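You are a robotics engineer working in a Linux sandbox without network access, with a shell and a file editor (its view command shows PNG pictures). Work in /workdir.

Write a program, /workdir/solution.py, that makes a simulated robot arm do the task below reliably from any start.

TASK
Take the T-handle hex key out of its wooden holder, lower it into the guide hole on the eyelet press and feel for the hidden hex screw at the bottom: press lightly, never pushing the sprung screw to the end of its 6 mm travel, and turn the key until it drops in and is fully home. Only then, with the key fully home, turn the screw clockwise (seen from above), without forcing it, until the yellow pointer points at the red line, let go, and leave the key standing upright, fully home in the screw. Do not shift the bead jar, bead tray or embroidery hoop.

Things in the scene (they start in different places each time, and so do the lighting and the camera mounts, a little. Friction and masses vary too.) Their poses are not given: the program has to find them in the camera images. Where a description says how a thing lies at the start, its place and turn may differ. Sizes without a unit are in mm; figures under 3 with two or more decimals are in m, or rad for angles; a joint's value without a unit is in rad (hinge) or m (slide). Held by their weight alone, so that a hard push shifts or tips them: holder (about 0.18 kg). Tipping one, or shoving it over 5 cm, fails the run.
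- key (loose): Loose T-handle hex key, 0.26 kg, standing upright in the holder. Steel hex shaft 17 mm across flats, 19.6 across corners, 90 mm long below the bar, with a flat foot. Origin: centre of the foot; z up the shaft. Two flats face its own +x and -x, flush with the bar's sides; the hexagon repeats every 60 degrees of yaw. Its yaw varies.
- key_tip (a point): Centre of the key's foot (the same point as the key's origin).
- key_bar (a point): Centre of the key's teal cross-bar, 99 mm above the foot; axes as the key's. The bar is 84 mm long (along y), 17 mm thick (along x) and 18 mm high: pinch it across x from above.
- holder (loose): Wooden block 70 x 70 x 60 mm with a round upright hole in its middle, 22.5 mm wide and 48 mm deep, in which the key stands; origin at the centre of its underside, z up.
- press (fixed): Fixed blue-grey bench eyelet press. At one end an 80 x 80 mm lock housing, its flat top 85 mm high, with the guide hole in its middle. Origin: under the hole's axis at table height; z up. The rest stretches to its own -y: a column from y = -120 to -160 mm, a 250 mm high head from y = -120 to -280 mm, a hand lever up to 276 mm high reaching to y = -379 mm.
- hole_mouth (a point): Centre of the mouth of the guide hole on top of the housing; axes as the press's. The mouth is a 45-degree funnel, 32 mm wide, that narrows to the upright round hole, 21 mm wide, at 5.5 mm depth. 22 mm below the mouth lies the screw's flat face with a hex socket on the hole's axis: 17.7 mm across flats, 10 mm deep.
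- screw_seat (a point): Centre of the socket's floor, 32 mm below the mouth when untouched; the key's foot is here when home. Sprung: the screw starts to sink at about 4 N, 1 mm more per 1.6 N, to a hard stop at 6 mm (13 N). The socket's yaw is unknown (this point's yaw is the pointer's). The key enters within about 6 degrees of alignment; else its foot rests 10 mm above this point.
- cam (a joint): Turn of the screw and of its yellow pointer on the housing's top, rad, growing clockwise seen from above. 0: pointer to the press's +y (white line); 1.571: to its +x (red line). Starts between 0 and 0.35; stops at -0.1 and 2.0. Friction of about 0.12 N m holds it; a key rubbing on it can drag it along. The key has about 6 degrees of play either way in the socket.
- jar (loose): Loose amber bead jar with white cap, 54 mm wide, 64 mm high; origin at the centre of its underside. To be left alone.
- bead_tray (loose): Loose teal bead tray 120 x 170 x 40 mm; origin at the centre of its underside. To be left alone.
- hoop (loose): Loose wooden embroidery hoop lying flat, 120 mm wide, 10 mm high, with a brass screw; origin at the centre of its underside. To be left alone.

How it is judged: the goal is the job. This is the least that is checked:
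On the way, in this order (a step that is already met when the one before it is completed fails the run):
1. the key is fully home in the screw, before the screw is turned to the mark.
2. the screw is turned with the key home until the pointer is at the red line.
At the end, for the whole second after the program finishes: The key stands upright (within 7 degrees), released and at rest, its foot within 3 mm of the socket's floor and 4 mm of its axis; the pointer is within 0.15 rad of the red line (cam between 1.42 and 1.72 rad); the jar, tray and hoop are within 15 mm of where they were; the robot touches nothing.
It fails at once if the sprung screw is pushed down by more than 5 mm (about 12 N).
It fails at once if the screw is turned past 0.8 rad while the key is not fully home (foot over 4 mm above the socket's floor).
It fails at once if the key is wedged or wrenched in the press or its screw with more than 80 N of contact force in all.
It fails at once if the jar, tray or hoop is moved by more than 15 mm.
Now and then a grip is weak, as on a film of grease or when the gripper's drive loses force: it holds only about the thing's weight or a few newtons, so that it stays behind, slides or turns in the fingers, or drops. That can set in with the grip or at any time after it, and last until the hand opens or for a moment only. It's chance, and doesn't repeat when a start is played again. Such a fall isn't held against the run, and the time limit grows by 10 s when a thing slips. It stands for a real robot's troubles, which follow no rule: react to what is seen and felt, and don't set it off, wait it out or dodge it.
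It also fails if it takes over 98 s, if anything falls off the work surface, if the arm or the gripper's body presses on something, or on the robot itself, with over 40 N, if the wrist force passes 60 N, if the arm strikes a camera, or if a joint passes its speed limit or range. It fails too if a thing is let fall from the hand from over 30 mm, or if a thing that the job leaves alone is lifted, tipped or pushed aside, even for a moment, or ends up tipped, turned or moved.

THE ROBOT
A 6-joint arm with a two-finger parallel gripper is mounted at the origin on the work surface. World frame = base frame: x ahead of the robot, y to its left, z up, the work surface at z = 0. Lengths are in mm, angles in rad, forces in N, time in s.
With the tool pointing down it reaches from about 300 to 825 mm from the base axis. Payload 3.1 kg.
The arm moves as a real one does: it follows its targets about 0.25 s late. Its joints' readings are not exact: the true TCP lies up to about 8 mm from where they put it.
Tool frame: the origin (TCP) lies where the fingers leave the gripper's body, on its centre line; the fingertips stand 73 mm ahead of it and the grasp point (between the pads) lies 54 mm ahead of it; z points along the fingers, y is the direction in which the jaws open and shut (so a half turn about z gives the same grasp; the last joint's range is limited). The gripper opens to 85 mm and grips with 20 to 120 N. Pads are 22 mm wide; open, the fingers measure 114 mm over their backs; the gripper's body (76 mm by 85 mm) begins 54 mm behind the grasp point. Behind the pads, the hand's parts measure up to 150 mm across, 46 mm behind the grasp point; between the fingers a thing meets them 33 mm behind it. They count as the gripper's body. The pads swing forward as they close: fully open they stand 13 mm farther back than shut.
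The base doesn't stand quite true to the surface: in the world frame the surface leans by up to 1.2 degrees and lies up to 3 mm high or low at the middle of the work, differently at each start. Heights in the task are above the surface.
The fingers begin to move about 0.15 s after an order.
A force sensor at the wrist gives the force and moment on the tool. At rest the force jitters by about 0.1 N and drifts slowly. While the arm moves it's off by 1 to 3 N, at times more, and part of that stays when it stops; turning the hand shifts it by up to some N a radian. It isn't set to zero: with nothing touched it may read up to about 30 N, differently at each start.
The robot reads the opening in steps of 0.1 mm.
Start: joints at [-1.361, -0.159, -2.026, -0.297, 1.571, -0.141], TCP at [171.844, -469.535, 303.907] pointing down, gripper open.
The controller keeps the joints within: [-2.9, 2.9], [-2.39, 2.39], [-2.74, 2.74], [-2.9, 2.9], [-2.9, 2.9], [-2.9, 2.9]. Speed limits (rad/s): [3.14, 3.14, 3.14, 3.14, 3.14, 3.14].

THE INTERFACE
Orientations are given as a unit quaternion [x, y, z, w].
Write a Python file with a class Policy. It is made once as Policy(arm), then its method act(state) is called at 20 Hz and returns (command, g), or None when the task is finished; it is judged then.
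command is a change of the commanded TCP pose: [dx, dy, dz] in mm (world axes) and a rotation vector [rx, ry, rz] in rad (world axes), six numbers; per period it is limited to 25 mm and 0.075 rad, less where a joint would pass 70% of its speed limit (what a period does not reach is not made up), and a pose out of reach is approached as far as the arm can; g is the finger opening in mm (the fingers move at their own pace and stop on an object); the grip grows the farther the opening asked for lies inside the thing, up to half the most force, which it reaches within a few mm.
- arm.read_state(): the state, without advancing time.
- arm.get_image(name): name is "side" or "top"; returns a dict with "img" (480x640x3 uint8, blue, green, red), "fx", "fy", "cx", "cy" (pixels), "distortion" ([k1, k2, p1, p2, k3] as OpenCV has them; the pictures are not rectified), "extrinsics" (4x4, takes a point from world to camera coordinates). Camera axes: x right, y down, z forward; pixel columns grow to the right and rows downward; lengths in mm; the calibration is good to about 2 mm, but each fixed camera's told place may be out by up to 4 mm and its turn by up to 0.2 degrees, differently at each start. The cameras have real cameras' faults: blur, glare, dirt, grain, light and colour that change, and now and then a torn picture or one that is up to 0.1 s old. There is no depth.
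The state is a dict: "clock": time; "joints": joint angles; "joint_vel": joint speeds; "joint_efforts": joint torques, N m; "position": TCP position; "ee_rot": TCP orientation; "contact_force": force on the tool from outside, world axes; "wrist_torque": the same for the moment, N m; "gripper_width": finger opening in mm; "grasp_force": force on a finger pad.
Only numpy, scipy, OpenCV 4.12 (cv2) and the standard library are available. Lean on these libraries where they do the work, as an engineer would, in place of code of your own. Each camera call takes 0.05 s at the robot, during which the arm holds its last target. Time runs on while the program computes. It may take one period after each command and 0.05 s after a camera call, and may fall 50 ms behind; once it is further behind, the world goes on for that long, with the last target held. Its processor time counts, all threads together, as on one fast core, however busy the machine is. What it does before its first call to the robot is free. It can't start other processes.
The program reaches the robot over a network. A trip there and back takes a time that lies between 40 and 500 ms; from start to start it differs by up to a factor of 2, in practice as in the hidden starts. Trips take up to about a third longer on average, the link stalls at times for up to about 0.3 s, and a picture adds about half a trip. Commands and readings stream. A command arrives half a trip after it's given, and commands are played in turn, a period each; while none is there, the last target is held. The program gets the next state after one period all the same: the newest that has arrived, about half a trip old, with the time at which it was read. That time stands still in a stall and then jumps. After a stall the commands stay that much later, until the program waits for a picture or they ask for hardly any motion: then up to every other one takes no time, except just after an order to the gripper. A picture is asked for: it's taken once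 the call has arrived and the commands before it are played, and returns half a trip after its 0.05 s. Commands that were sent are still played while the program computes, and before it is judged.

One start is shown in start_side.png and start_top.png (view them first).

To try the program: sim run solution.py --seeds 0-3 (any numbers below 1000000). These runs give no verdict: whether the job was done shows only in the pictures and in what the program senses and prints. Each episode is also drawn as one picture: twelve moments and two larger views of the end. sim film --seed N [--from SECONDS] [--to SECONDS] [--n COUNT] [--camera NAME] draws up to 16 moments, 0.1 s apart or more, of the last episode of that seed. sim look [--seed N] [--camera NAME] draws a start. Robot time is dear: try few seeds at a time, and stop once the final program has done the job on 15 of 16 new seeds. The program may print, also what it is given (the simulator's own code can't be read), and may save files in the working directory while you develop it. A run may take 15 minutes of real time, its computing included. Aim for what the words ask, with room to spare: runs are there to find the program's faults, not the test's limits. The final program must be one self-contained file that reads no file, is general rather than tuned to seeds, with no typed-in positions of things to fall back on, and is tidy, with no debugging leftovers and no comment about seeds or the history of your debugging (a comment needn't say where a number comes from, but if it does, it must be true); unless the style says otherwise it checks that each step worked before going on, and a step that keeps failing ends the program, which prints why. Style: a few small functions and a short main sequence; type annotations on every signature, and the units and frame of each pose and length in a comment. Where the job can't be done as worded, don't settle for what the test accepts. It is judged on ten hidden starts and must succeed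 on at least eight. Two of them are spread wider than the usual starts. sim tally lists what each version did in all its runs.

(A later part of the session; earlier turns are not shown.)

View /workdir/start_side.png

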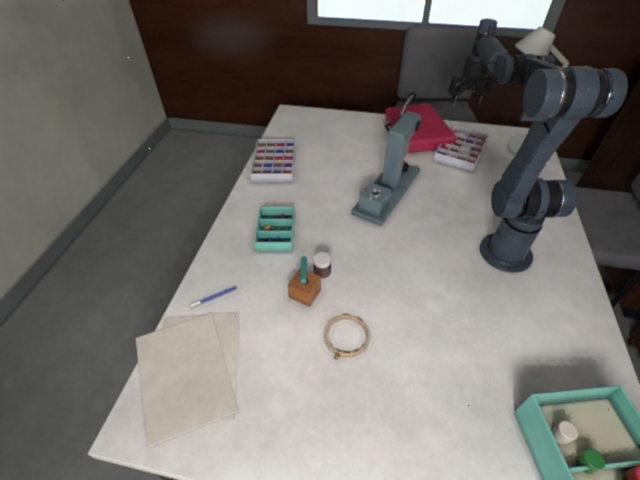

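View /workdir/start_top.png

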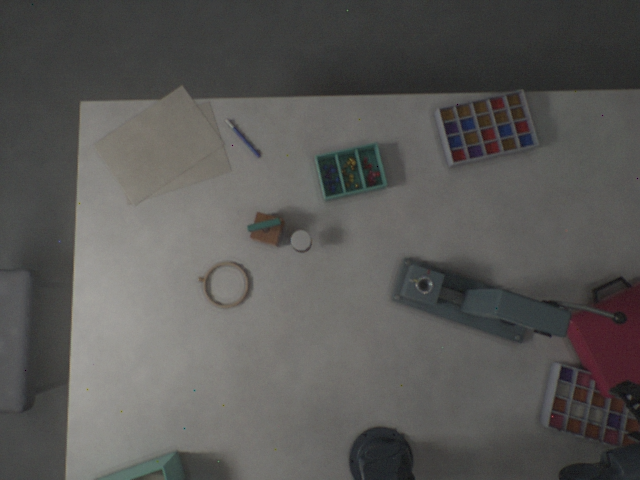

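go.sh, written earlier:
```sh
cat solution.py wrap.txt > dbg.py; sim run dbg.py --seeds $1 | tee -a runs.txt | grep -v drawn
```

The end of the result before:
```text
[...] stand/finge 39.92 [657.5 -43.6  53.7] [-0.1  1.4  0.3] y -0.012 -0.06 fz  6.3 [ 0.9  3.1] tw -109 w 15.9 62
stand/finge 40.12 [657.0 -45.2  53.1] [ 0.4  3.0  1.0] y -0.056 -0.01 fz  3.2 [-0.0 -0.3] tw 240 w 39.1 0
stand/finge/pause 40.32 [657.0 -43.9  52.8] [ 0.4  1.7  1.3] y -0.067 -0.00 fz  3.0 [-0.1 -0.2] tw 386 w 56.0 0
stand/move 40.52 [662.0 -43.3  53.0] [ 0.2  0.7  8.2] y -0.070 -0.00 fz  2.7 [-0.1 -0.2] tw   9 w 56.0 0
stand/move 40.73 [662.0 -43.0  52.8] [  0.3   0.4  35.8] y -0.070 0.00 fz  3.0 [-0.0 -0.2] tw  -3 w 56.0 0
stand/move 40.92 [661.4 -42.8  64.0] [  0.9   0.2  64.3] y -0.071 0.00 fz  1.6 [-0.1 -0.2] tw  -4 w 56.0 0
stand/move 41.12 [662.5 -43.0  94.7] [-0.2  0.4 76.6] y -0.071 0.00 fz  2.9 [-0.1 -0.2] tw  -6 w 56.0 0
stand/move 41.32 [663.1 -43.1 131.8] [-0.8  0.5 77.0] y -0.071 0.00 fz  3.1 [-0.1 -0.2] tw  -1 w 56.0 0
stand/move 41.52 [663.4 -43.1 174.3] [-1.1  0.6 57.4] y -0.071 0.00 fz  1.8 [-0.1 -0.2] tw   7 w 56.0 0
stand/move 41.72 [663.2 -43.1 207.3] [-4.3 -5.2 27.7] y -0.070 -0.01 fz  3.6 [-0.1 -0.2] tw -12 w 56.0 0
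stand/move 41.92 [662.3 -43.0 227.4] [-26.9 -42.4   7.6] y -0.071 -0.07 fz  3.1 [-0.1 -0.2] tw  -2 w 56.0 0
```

```bash
cd /workdir && md5sum solution.py; sim run solution.py --seeds 208-215 | tee -a final.txt
```

```text
b09a6425503a1d26fe74e669e3f83a38  solution.py
seed 208: ran (59.48 s, 0.56 s of it while the program computed)
  peaks (forces smoothed over 0.04 s; joint_speed as a share of its limit): {'wrist_N': 8.88, 'joint_speed': 0.28}
  printed:
    Done: the key is home and the pointer is seen at 1.57 rad.
seed 209: ran (47.92 s, 0.56 s of it while the program computed)
  peaks (forces smoothed over 0.04 s; joint_speed as a share of its limit): {'wrist_N': 9.99, 'joint_speed': 0.27}
  printed:
    Done: the key is home and the pointer is seen at 1.55 rad.
seed 210: ran (37.78 s, 0.53 s of it while the program computed)
  peaks (forces smoothed over 0.04 s; joint_speed as a share of its limit): {'wrist_N': 9.09, 'joint_speed': 0.46}
  printed:
    Done: the key is home and the pointer is seen at 1.57 rad.
seed 211: ran (42.04 s, 0.54 s of it while the program computed)
  peaks (forces smoothed over 0.04 s; joint_speed as a share of its limit): {'wrist_N': 9.47, 'joint_speed': 0.29}
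  printed:
    Done: the key is home and the pointer is seen at 1.58 rad.
seed 212: ran (50.93 s, 0.74 s of it while the program computed)
  peaks (forces smoothed over 0.04 s; joint_speed as a share of its limit): {'wrist_N': 9.47, 'joint_speed': 0.52}
  printed:
    Trying again: the grip has slipped, so the key may sit askew in it.
    Done: the key is home and the pointer is seen at 1.60 rad.
seed 213: ran (56.34 s, 0.53 s of it while the program computed)
  peaks (forces smoothed over 0.04 s; joint_speed as a share of its limit): {'wrist_N': 12.65, 'joint_speed': 0.44}
  printed:
    Done: the key is home and the pointer is seen at 1.57 rad.
seed 214: ran (45.48 s, 0.54 s of it while the program computed)
  peaks (forces smoothed over 0.04 s; joint_speed as a share of its limit): {'wrist_N': 9.75, 'joint_speed': 0.43}
  printed:
    Done: the key is home and the pointer is seen at 1.59 rad.
seed 215: ran (54.47 s, 0.74 s of it while the program computed)
  peaks (forces smoothed over 0.04 s; joint_speed as a share of its limit): {'wrist_N': 10.98, 'joint_speed': 0.43}
  printed:
    Done: the key is home and the pointer is seen at 1.60 rad.
seed 208 drawn, picture: /workdir/pics/film_101_208.png
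seed 209 drawn, picture: /workdir/pics/film_101_209.png
seed 210 drawn, picture: /workdir/pics/film_101_210.png
seed 211 drawn, picture: /workdir/pics/film_101_211.png
seed 212 drawn, picture: /workdir/pics/film_101_212.png
seed 213 drawn, picture: /workdir/pics/film_101_213.png
seed 214 drawn, picture: /workdir/pics/film_101_214.png
seed 215 drawn, picture: /workdir/pics/film_101_215.png
8 run
```

```bash
cd /workdir && sim run solution.py --seeds 216-223 | tee -a final.txt
```

View /workdir/pics/film_101_213.png

```text
seed 216: ran (44.63 s, 0.57 s of it while the program computed)
  peaks (forces smoothed over 0.04 s; joint_speed as a share of its limit): {'wrist_N': 8.79, 'joint_speed': 0.46}
  printed:
    Done: the key is home and the pointer is seen at 1.58 rad.
seed 217: ran (41.09 s, 0.59 s of it while the program computed)
  peaks (forces smoothed over 0.04 s; joint_speed as a share of its limit): {'wrist_N': 9.9, 'joint_speed': 0.3}
  printed:
    Done: the key is home and the pointer is seen at 1.58 rad.
seed 218: ran (46.56 s, 0.58 s of it while the program computed)
  peaks (forces smoothed over 0.04 s; joint_speed as a share of its limit): {'wrist_N': 8.84, 'joint_speed': 0.49}
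  printed:
    Done: the key is home and the pointer is seen at 1.56 rad.
seed 219: ran (43.88 s, 0.51 s of it while the program computed)
  peaks (forces smoothed over 0.04 s; joint_speed as a share of its limit): {'wrist_N': 8.65, 'joint_speed': 0.29}
  printed:
    Done: the key is home and the pointer is seen at 1.57 rad.
seed 220: ran (47.51 s, 0.57 s of it while the program computed)
  peaks (forces smoothed over 0.04 s; joint_speed as a share of its limit): {'wrist_N': 8.74, 'joint_speed': 0.44}
  printed:
    Done: the key is home and the pointer is seen at 1.57 rad.
seed 221: ran (52.68 s, 0.51 s of it while the program computed)
  peaks (forces smoothed over 0.04 s; joint_speed as a share of its limit): {'wrist_N': 11.6, 'joint_speed': 0.26}
  printed:
    Done: the key is home and the pointer is seen at 1.58 rad.
seed 222: ran (43.45 s, 0.57 s of it while the program computed)
  peaks (forces smoothed over 0.04 s; joint_speed as a share of its limit): {'wrist_N': 9.05, 'joint_speed': 0.45}
  printed:
    Done: the key is home and the pointer is seen at 1.57 rad.
seed 223: ran (48.6 s, 0.48 s of it while the program computed)
  peaks (forces smoothed over 0.04 s; joint_speed as a share of its limit): {'wrist_N': 8.97, 'joint_speed': 0.44}
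  printed:
    Done: the key is home and the pointer is seen at 1.55 rad.
seed 216 drawn, picture: /workdir/pics/film_109_216.png
seed 217 drawn, picture: /workdir/pics/film_109_217.png
seed 218 drawn, picture: /workdir/pics/film_109_218.png
seed 219 drawn, picture: /workdir/pics/film_109_219.png
seed 220 drawn, picture: /workdir/pics/film_109_220.png
seed 221 drawn, picture: /workdir/pics/film_109_221.png
seed 222 drawn, picture: /workdir/pics/film_109_222.png
seed 223 drawn, picture: /workdir/pics/film_109_223.png
8 run
```

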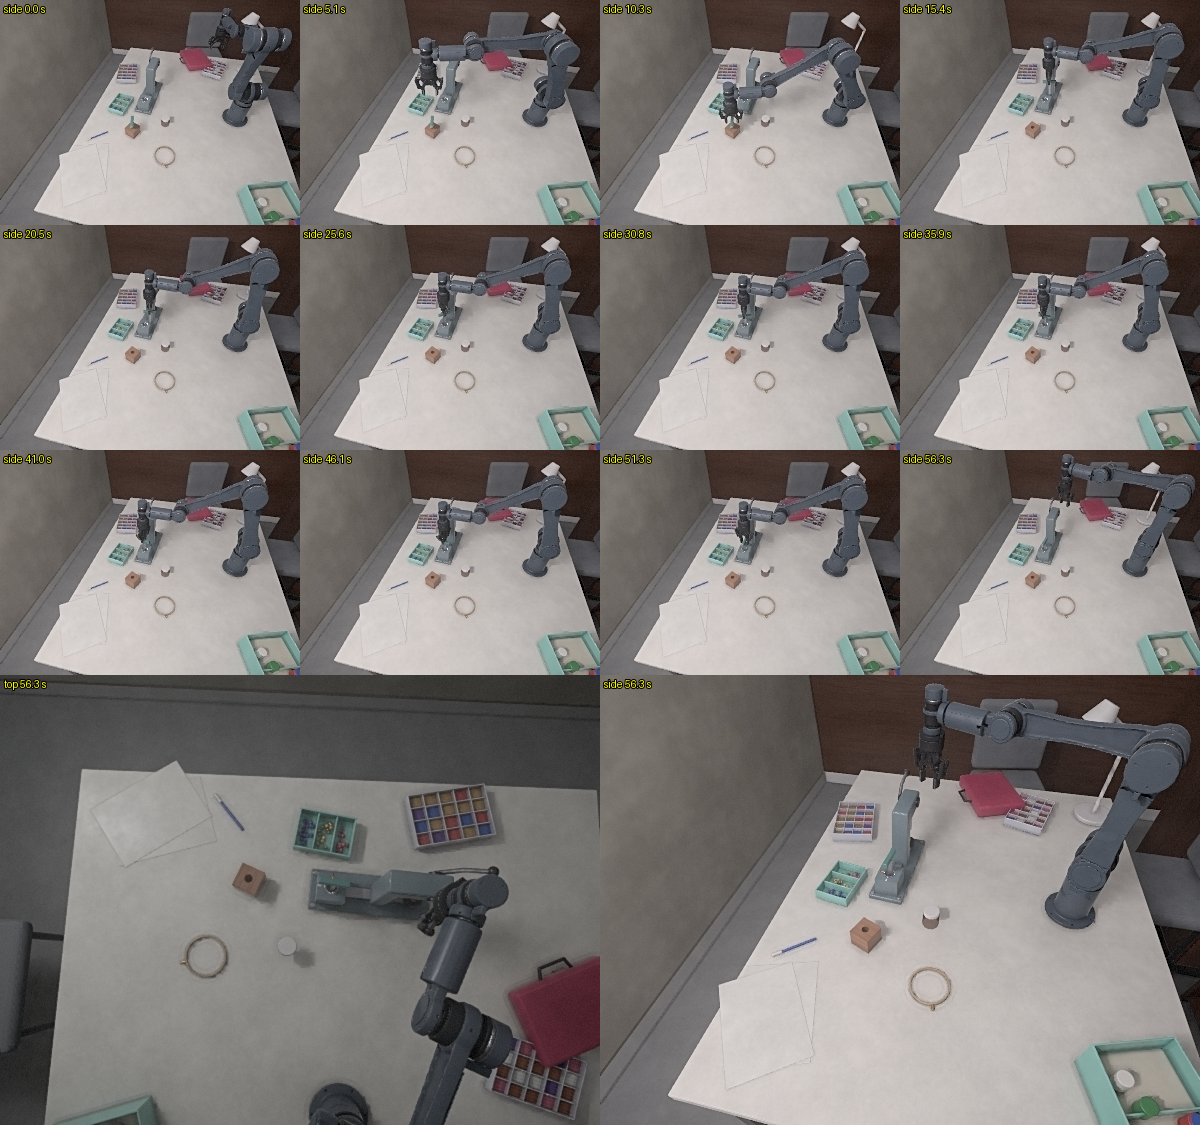

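```bash
cd /workdir && bash go.sh 213,221 | tee /tmp/o.txt; cat > pk.py <<'E'
import pickle,sys,numpy as np
np.set_printoptions(precision=1,suppress=True)
for n in sys.argv[1:]:
    L,_=pickle.load(open('d/r_%s.pk'%n,'rb'));best={}
    for l in L:
        if l['st']['clock']>7:
            k='/'.join(l['n'][:2]);f=np.linalg.norm(l['w'][:3])
            if l['n'][:1]==['take_key'] and l['n'][1:2]==['reach_for']: continue
            if f>best.get(k,(0,))[0]: best[k]=(f,l['st']['clock'],l['w'][:3])
    print(n);[print('  %-28s %.1f at %.1f'%(k,v[0],v[1]),v[2]) for k,v in best.items() if v[0]>5]
E
python3 pk.py $(grep -o 'log [0-9]*' /tmp/o.txt | cut -d' ' -f2) 18186710183
python3 - <<'E'
import cv2,numpy as np,glob
T=[]
for s in range(208,224):
    f=[x for x in glob.glob(f'pics/film_10[19]_{s}.png')][0]
    im=cv2.imread(f)[675:,:600][120:340,200:480].astype(float)
    im=cv2.resize(np.clip(im*235/np.percentile(im,97),0,255).astype(np.uint8),None,fx=1.6,fy=1.6,interpolation=cv2.INTER_CUBIC)
    cv2.putText(im,str(s),(5,20),0,0.7,(0,0,255),2);T.append(im)
cv2.imwrite('m.png',np.vstack([np.hstack(T[i:i+4]) for i in range(0,16,4)]))
E
```

View /workdir/m.png

```text
seed 213: ran (51.56 s, 0.74 s of it while the program computed)
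  peaks (forces smoothed over 0.04 s; joint_speed as a share of its limit): {'wrist_N': 8.56, 'joint_speed': 0.45}
  printed:
     fit [-0.3 -2.6  0. ] yaw 1.774 tilt 0.0 grip 0.0 match 0.88
     fit [-3.2  0.4 -1. ] yaw 0.258 tilt -4.1 grip -2.3 match 0.83
     fit [ 0.9 -2.6  2.5] yaw 0.438 tilt 0.0 grip -1.6 match 0.79
    Trying again: the key does not show as home.
     fit [1.  0.6 0.1] yaw 0.594 tilt 0.0 grip 0.0 match 0.92
     fit [-2.   2.2 -2.4] yaw 0.609 tilt 0.0 grip 0.0 match 0.92
     fit [-1.3  0.7 -0.2] yaw 2.491 tilt 0.0 grip 0.0 match 0.89
     fit [-0.8  3.1 -3. ] yaw 2.484 tilt 0.0 grip 0.0 match 0.92
    Done: the key is home and the pointer is seen at 1.55 rad.
    max fz 6.0 side 7.5 tw 0.13 q6 1.67
    seat 26.2-40.9 swing 0.58
    turn dz -0.7 0.1 fz 6.0
    log 19403607707
seed 221: ran (52.58 s, 0.48 s of it while the program computed)
  peaks (forces smoothed over 0.04 s; joint_speed as a share of its limit): {'wrist_N': 10.41, 'joint_speed': 0.26}
  printed:
     fit [0.9 0.3 0.1] yaw 1.032 tilt 0.0 grip 0.0 match 0.90
     fit [ 4.2 -0.3  1. ] yaw 0.093 tilt -8.1 grip -10.5 match 0.77
     fit [-1.   3.2 -3.1] yaw -0.434 tilt 0.0 grip -6.9 match 0.79
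     fit [-0.2  0.7 -0.1] yaw 1.497 tilt 0.0 grip 0.0 match 0.92
     fit [ 0.1  2.1 -1.9] yaw 1.498 tilt 0.0 grip 0.0 match 0.95
    Done: the key is home and the pointer is seen at 1.59 rad.
    max fz 9.3 side 9.7 tw 0.10 q6 1.40
    seat 27.3-42.0 swing 1.74
    turn dz -1.1 1.4 fz 7.9
    log 19406301867
2 run
19403607707
  gauge/touch_housing          9.7 at 20.0 [-1.7  0.3  9.5]
  gauge/pause                  9.8 at 20.4 [-1.9  0.3  9.6]
  gauge/move                   10.1 at 21.0 [ 1.4  0.1 10. ]
  enter_guide/feel_into_funnel 5.6 at 26.2 [-0.8  5.4  1.2]
  seat                         9.5 at 28.6 [-2.9  6.9  5.9]
  stand_back/fingers           8.1 at 46.2 [-5.7 -1.9  5.5]
  turn                         8.1 at 43.4 [5.8 0.1 5.7]
19406301867
  gauge/touch_housing          9.6 at 19.8 [-1.4  1.1  9.5]
  gauge/pause                  9.9 at 20.2 [-1.4  1.2  9.7]
  gauge/move                   10.1 at 20.8 [ 1.  -0.2 10. ]
  enter_guide/feel_into_funnel 12.0 at 26.7 [ 6.5 -1.1 10. ]
  seat                         10.7 at 35.6 [-3.4 -5.6  8.5]
  seat/move                    11.5 at 37.7 [-2.6 -6.8  8.9]
  seat/pause                   10.0 at 38.2 [ 3.9 -8.7  3. ]
  turn                         11.1 at 47.0 [-10.1   0.3   4.6]
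  stand_back/fingers           10.1 at 47.1 [-9.2  0.4  4. ]
18186710183
  gauge/touch_housing          9.8 at 16.8 [-1.4  1.4  9.6]
  gauge/pause                  9.8 at 17.2 [-1.4  1.3  9.6]
  gauge/move                   10.0 at 17.4 [-1.6  1.4  9.8]
  enter_guide/feel_into_funnel 14.2 at 24.0 [ 4.  -6.2 12.2]
  seat                         9.8 at 29.1 [-4.3  6.   6.4]
  turn                         8.5 at 37.0 [-6.2 -1.9  5.5]
  stand_back/fingers           7.5 at 38.4 [-5.3 -0.4  5.3]
```

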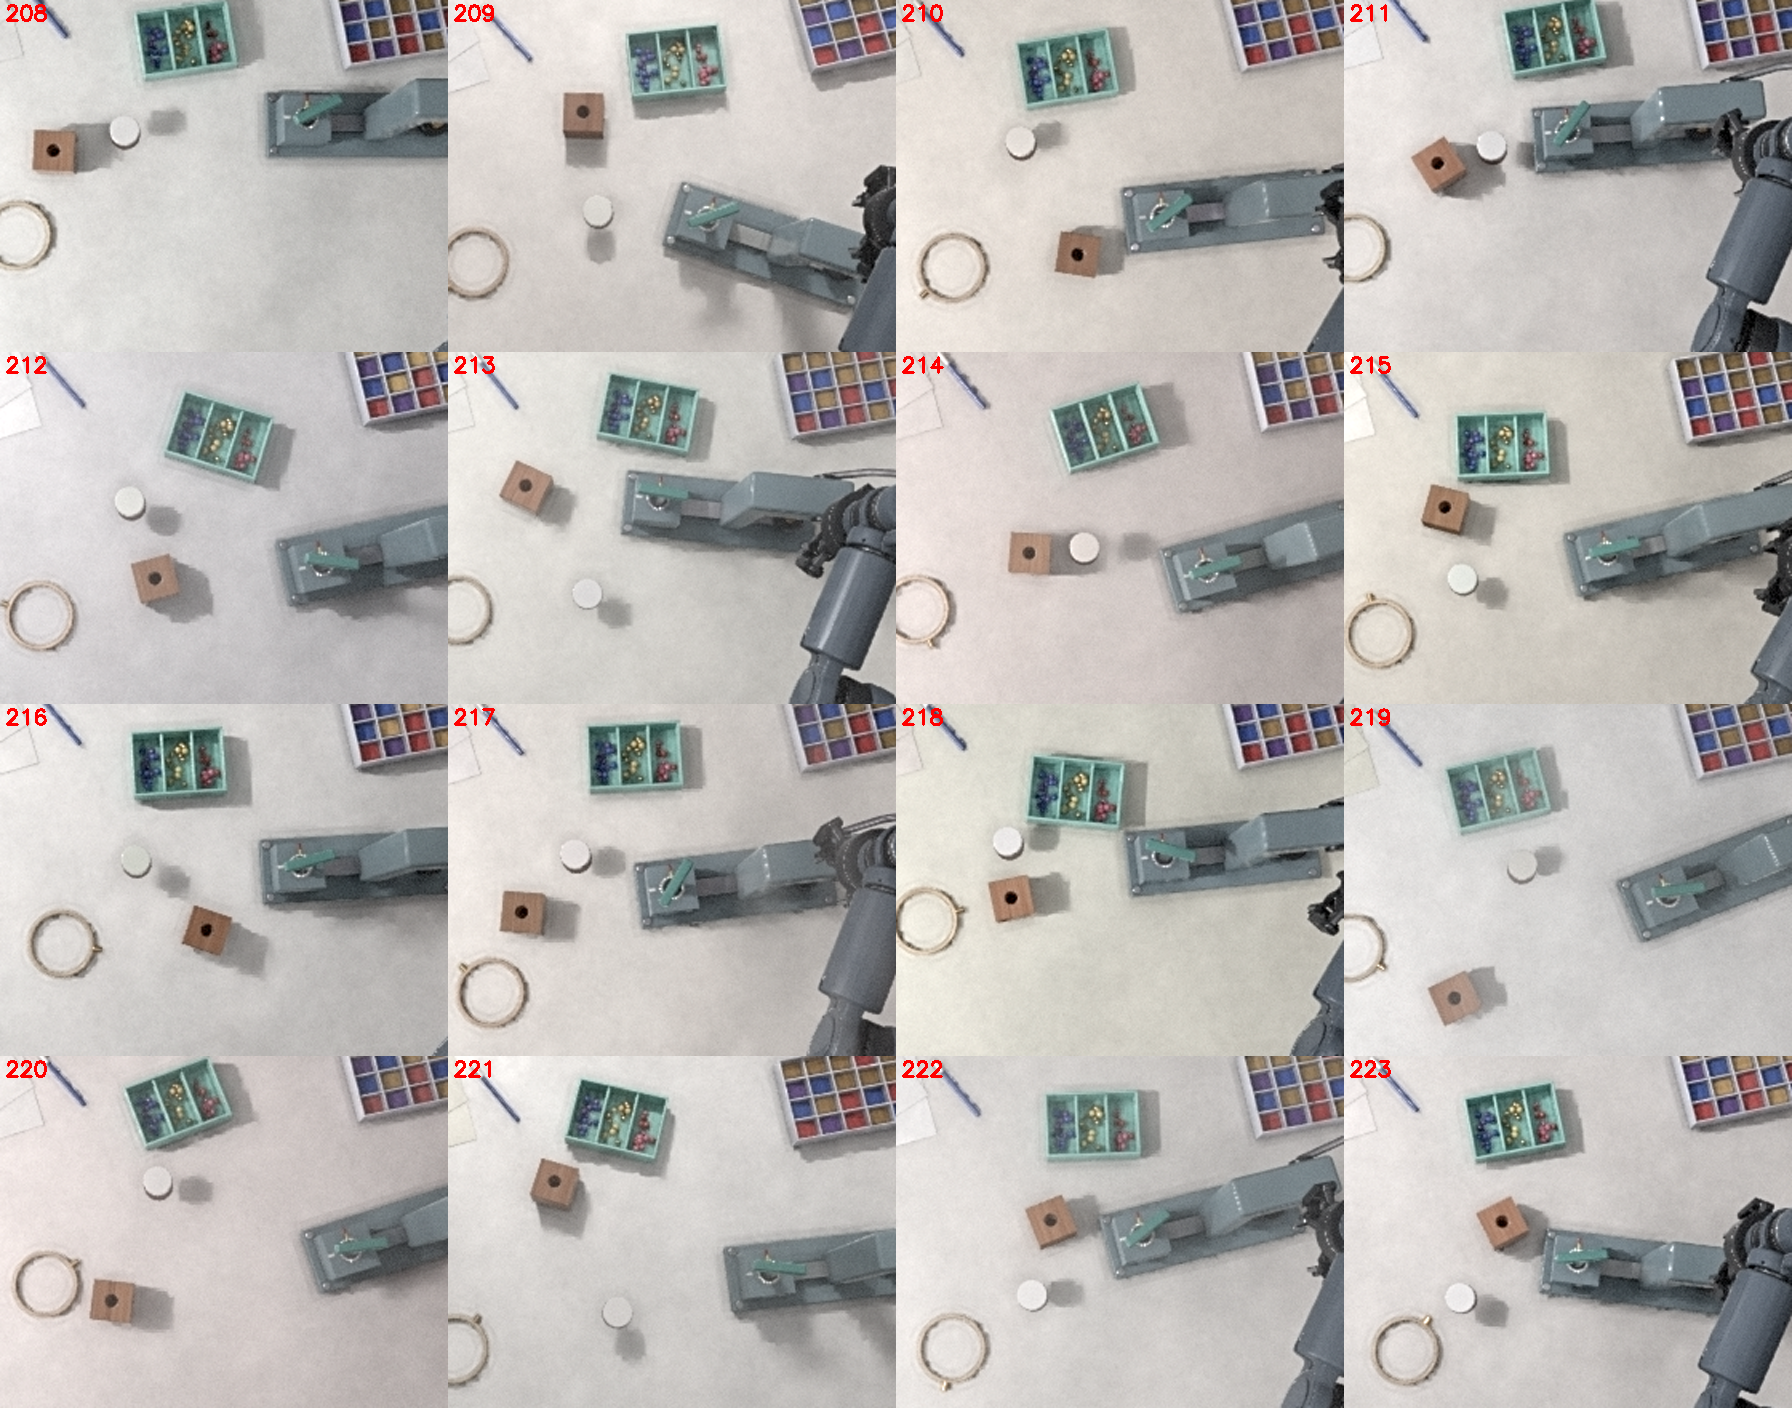

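```bash
cd /workdir && md5sum solution.py; sim tally | tail -25; grep -n -i -E "seed|open\(|print\(|debug" solution.py; awk 'length>120' solution.py; wc -l solution.py; python3 - <<'E'
import ast
t=ast.parse(open('solution.py').read())
for f in ast.walk(t):
    if isinstance(f,ast.FunctionDef) and (f.returns is None or any(a.annotation is None for a in f.args.args if a.arg!='self')): print('unannotated',f.name)
E
```

```text
b09a6425503a1d26fe74e669e3f83a38  solution.py
versions 1-6: 59 runs
version 7, dbg.py: 3 runs, on seeds 11,13-14; peak wrist force 9 N, highest fall 0 mm, largest shift of a thing to be left alone 2 mm
version 8, dbg2.py: 3 runs, on seeds 2,10,13; peak wrist force 10 N, highest fall 0 mm, largest shift of a thing to be left alone 3 mm
version 9, dbg2.py: 2 runs, on seeds 2,13; peak wrist force 9 N, highest fall 0 mm, largest shift of a thing to be left alone 3 mm
version 10, dbg.py: 6 runs, on seeds 16-21; peak wrist force 11 N, highest fall 0 mm, largest shift of a thing to be left alone 2 mm
version 11, dbg.py: 4 runs, on seeds 1,13,18,20; peak wrist force 13 N, highest fall 0 mm, largest shift of a thing to be left alone 2 mm
version 12, dbg.py: 4 runs, on seeds 117-120; peak wrist force 13 N, highest fall 2 mm, largest shift of a thing to be left alone 3 mm
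version 13, dbg.py: 2 runs, on seeds 118,120; peak wrist force 13 N, highest fall 0 mm, largest shift of a thing to be left alone 3 mm
version 14, solution.py: 8 runs, on seeds 200-207; peak wrist force 10 N, highest fall 0 mm, largest shift of a thing to be left alone 2 mm
version 15, dbg.py: 1 runs, on seeds 205; peak wrist force 8 N, highest fall 0 mm, largest shift of a thing to be left alone 2 mm
version 16, dbg.py: 1 runs, on seeds 205; peak wrist force 8 N, highest fall 0 mm, largest shift of a thing to be left alone 2 mm
version 17, solution.py as it stands: 16 runs, on seeds 208-223; peak wrist force 13 N, highest fall 1 mm, largest shift of a thing to be left alone 7 mm
version 18, dbg.py: 2 runs, on seeds 213,221; peak wrist force 10 N, highest fall 0 mm, largest shift of a thing to be left alone 3 mm
687:            print(f"Done: the key is home and the pointer is {how} at {press.cam:.2f} rad.")
707:            print(f"Trying again: {why}.")
723:            print(f"Stopped: {why}.")
725 solution.py
```

```bash
cd /workdir && sim tally --help 2>&1 | head; sim film --help 2>&1 | head -20; sim tally | head -12; ls pics | tail -5
```

```text
usage: sim tally [-h] [program]

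positional arguments:
  program

options:
  -h, --help  show this help message and exit
usage: sim film [-h] [--seed SEED] [--from START] [--to STOP] [--n N]
                [--camera CAMERA]

options:
  -h, --help       show this help message and exit
  --seed SEED
  --from START
  --to STOP
  --n N
  --camera CAMERA
versions 1-6: 59 runs
version 7, dbg.py: 3 runs, on seeds 11,13-14; peak wrist force 9 N, highest fall 0 mm, largest shift of a thing to be left alone 2 mm
version 8, dbg2.py: 3 runs, on seeds 2,10,13; peak wrist force 10 N, highest fall 0 mm, largest shift of a thing to be left alone 3 mm
version 9, dbg2.py: 2 runs, on seeds 2,13; peak wrist force 9 N, highest fall 0 mm, largest shift of a thing to be left alone 3 mm
version 10, dbg.py: 6 runs, on seeds 16-21; peak wrist force 11 N, highest fall 0 mm, largest shift of a thing to be left alone 2 mm
version 11, dbg.py: 4 runs, on seeds 1,13,18,20; peak wrist force 13 N, highest fall 0 mm, largest shift of a thing to be left alone 2 mm
version 12, dbg.py: 4 runs, on seeds 117-120; peak wrist force 13 N, highest fall 2 mm, largest shift of a thing to be left alone 3 mm
version 13, dbg.py: 2 runs, on seeds 118,120; peak wrist force 13 N, highest fall 0 mm, largest shift of a thing to be left alone 3 mm
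version 14, solution.py: 8 runs, on seeds 200-207; peak wrist force 10 N, highest fall 0 mm, largest shift of a thing to be left alone 2 mm
version 15, dbg.py: 1 runs, on seeds 205; peak wrist force 8 N, highest fall 0 mm, largest shift of a thing to be left alone 2 mm
version 16, dbg.py: 1 runs, on seeds 205; peak wrist force 8 N, highest fall 0 mm, largest shift of a thing to be left alone 2 mm
version 17, solution.py as it stands: 16 runs, on seeds 208-223; peak wrist force 13 N, highest fall 1 mm, largest shift of a thing to be left alone 7 mm
film_91_206.png
film_91_207.png
film_92_205.png
film_93_205.png
look_1.png
```

```bash
cd /workdir && for s in $(seq 208 223); do sim film --seed $s --n 2 --camera top; done; python3 -c "
import cv2,glob,os
f=max(glob.glob('pics/*'),key=os.path.getmtime);print(f,cv2.imread(f).shape)"
```

```text
picture: /workdir/pics/part_0_208.png
picture: /workdir/pics/part_1_209.png
picture: /workdir/pics/part_2_210.png
picture: /workdir/pics/part_3_211.png
picture: /workdir/pics/part_4_212.png
picture: /workdir/pics/part_5_213.png
picture: /workdir/pics/part_6_214.png
picture: /workdir/pics/part_7_215.png
picture: /workdir/pics/part_8_216.png
picture: /workdir/pics/part_9_217.png
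picture: /workdir/pics/part_10_218.png
picture: /workdir/pics/part_11_219.png
picture: /workdir/pics/part_12_220.png
picture: /workdir/pics/part_13_221.png
picture: /workdir/pics/part_14_222.png
picture: /workdir/pics/part_15_223.png
pics/part_15_223.png (450, 1200, 3)
```

```bash
cd /workdir && python3 - <<'E'
import cv2,numpy as np,glob
T=[]
for s in range(208,224):
    im=cv2.imread(glob.glob(f'pics/part_*_{s}.png')[0]).astype(np.float32)
    a,b=im[:,:600],im[:,600:]
    g=[cv2.GaussianBlur(x,(0,0),0.8).mean(2)[90:350,130:430] for x in(a,b)];g=[x/np.percentile(x,80) for x in g]
    o=np.clip(np.stack([g[0],g[1],g[1]],-1)*200,0,255).astype(np.uint8)
    o=cv2.resize(o,None,fx=1.55,fy=1.55,interpolation=cv2.INTER_CUBIC);cv2.putText(o,str(s),(5,20),0,0.7,(0,0,255),2);T.append(o)
cv2.imwrite('m.png',np.vstack([np.hstack(T[i:i+4]) for i in range(0,16,4)]))
E
```

View /workdir/m.png

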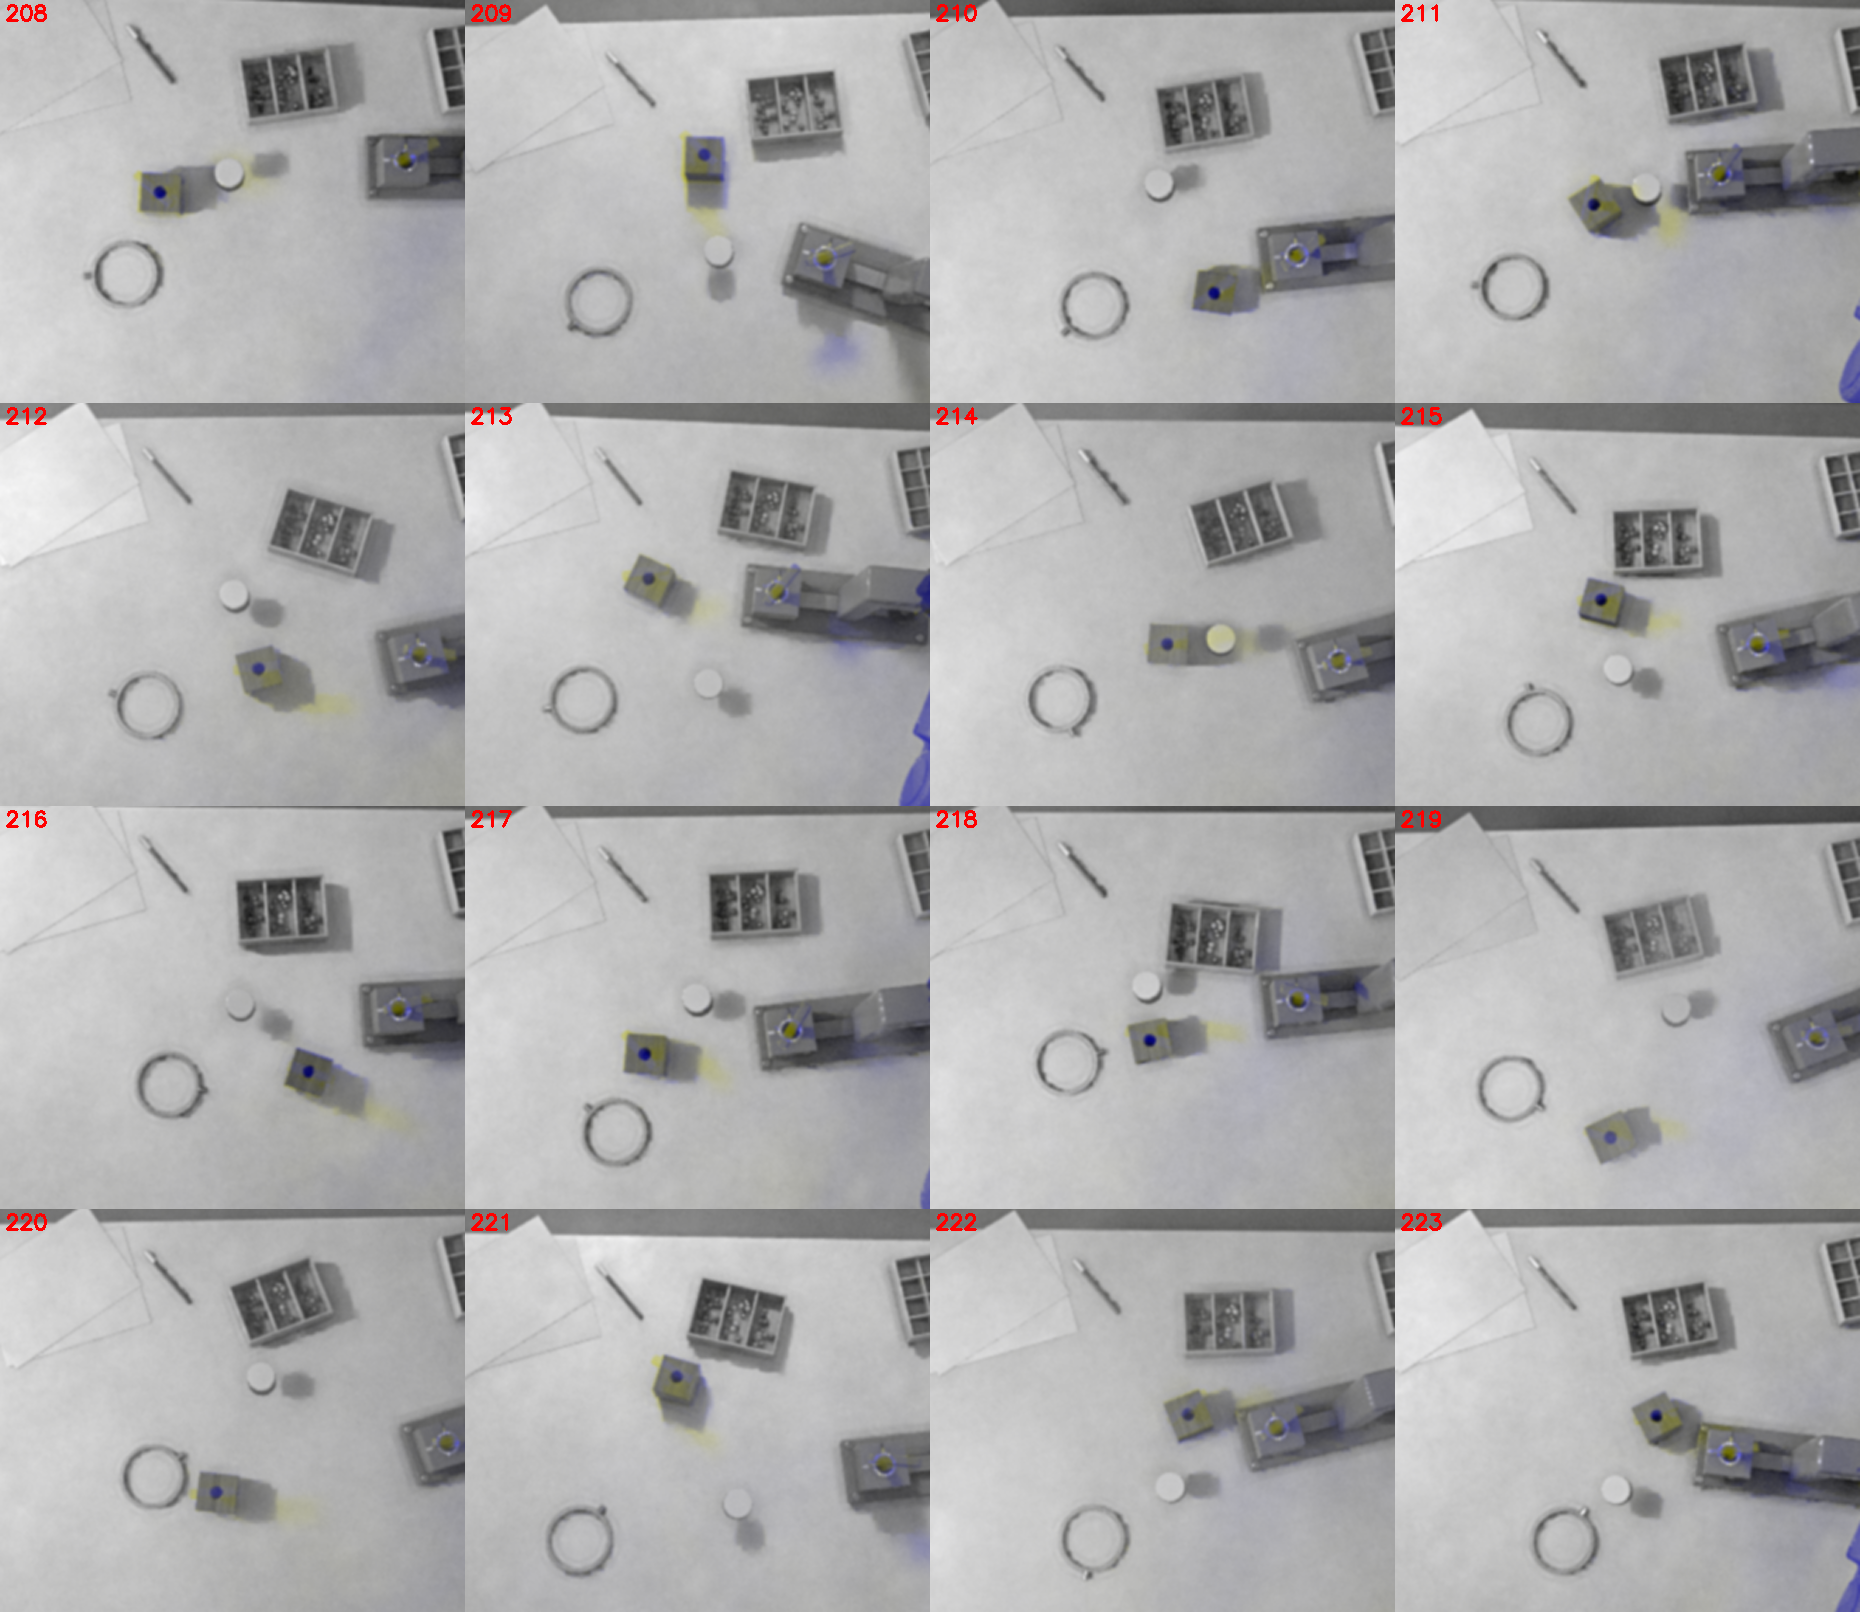

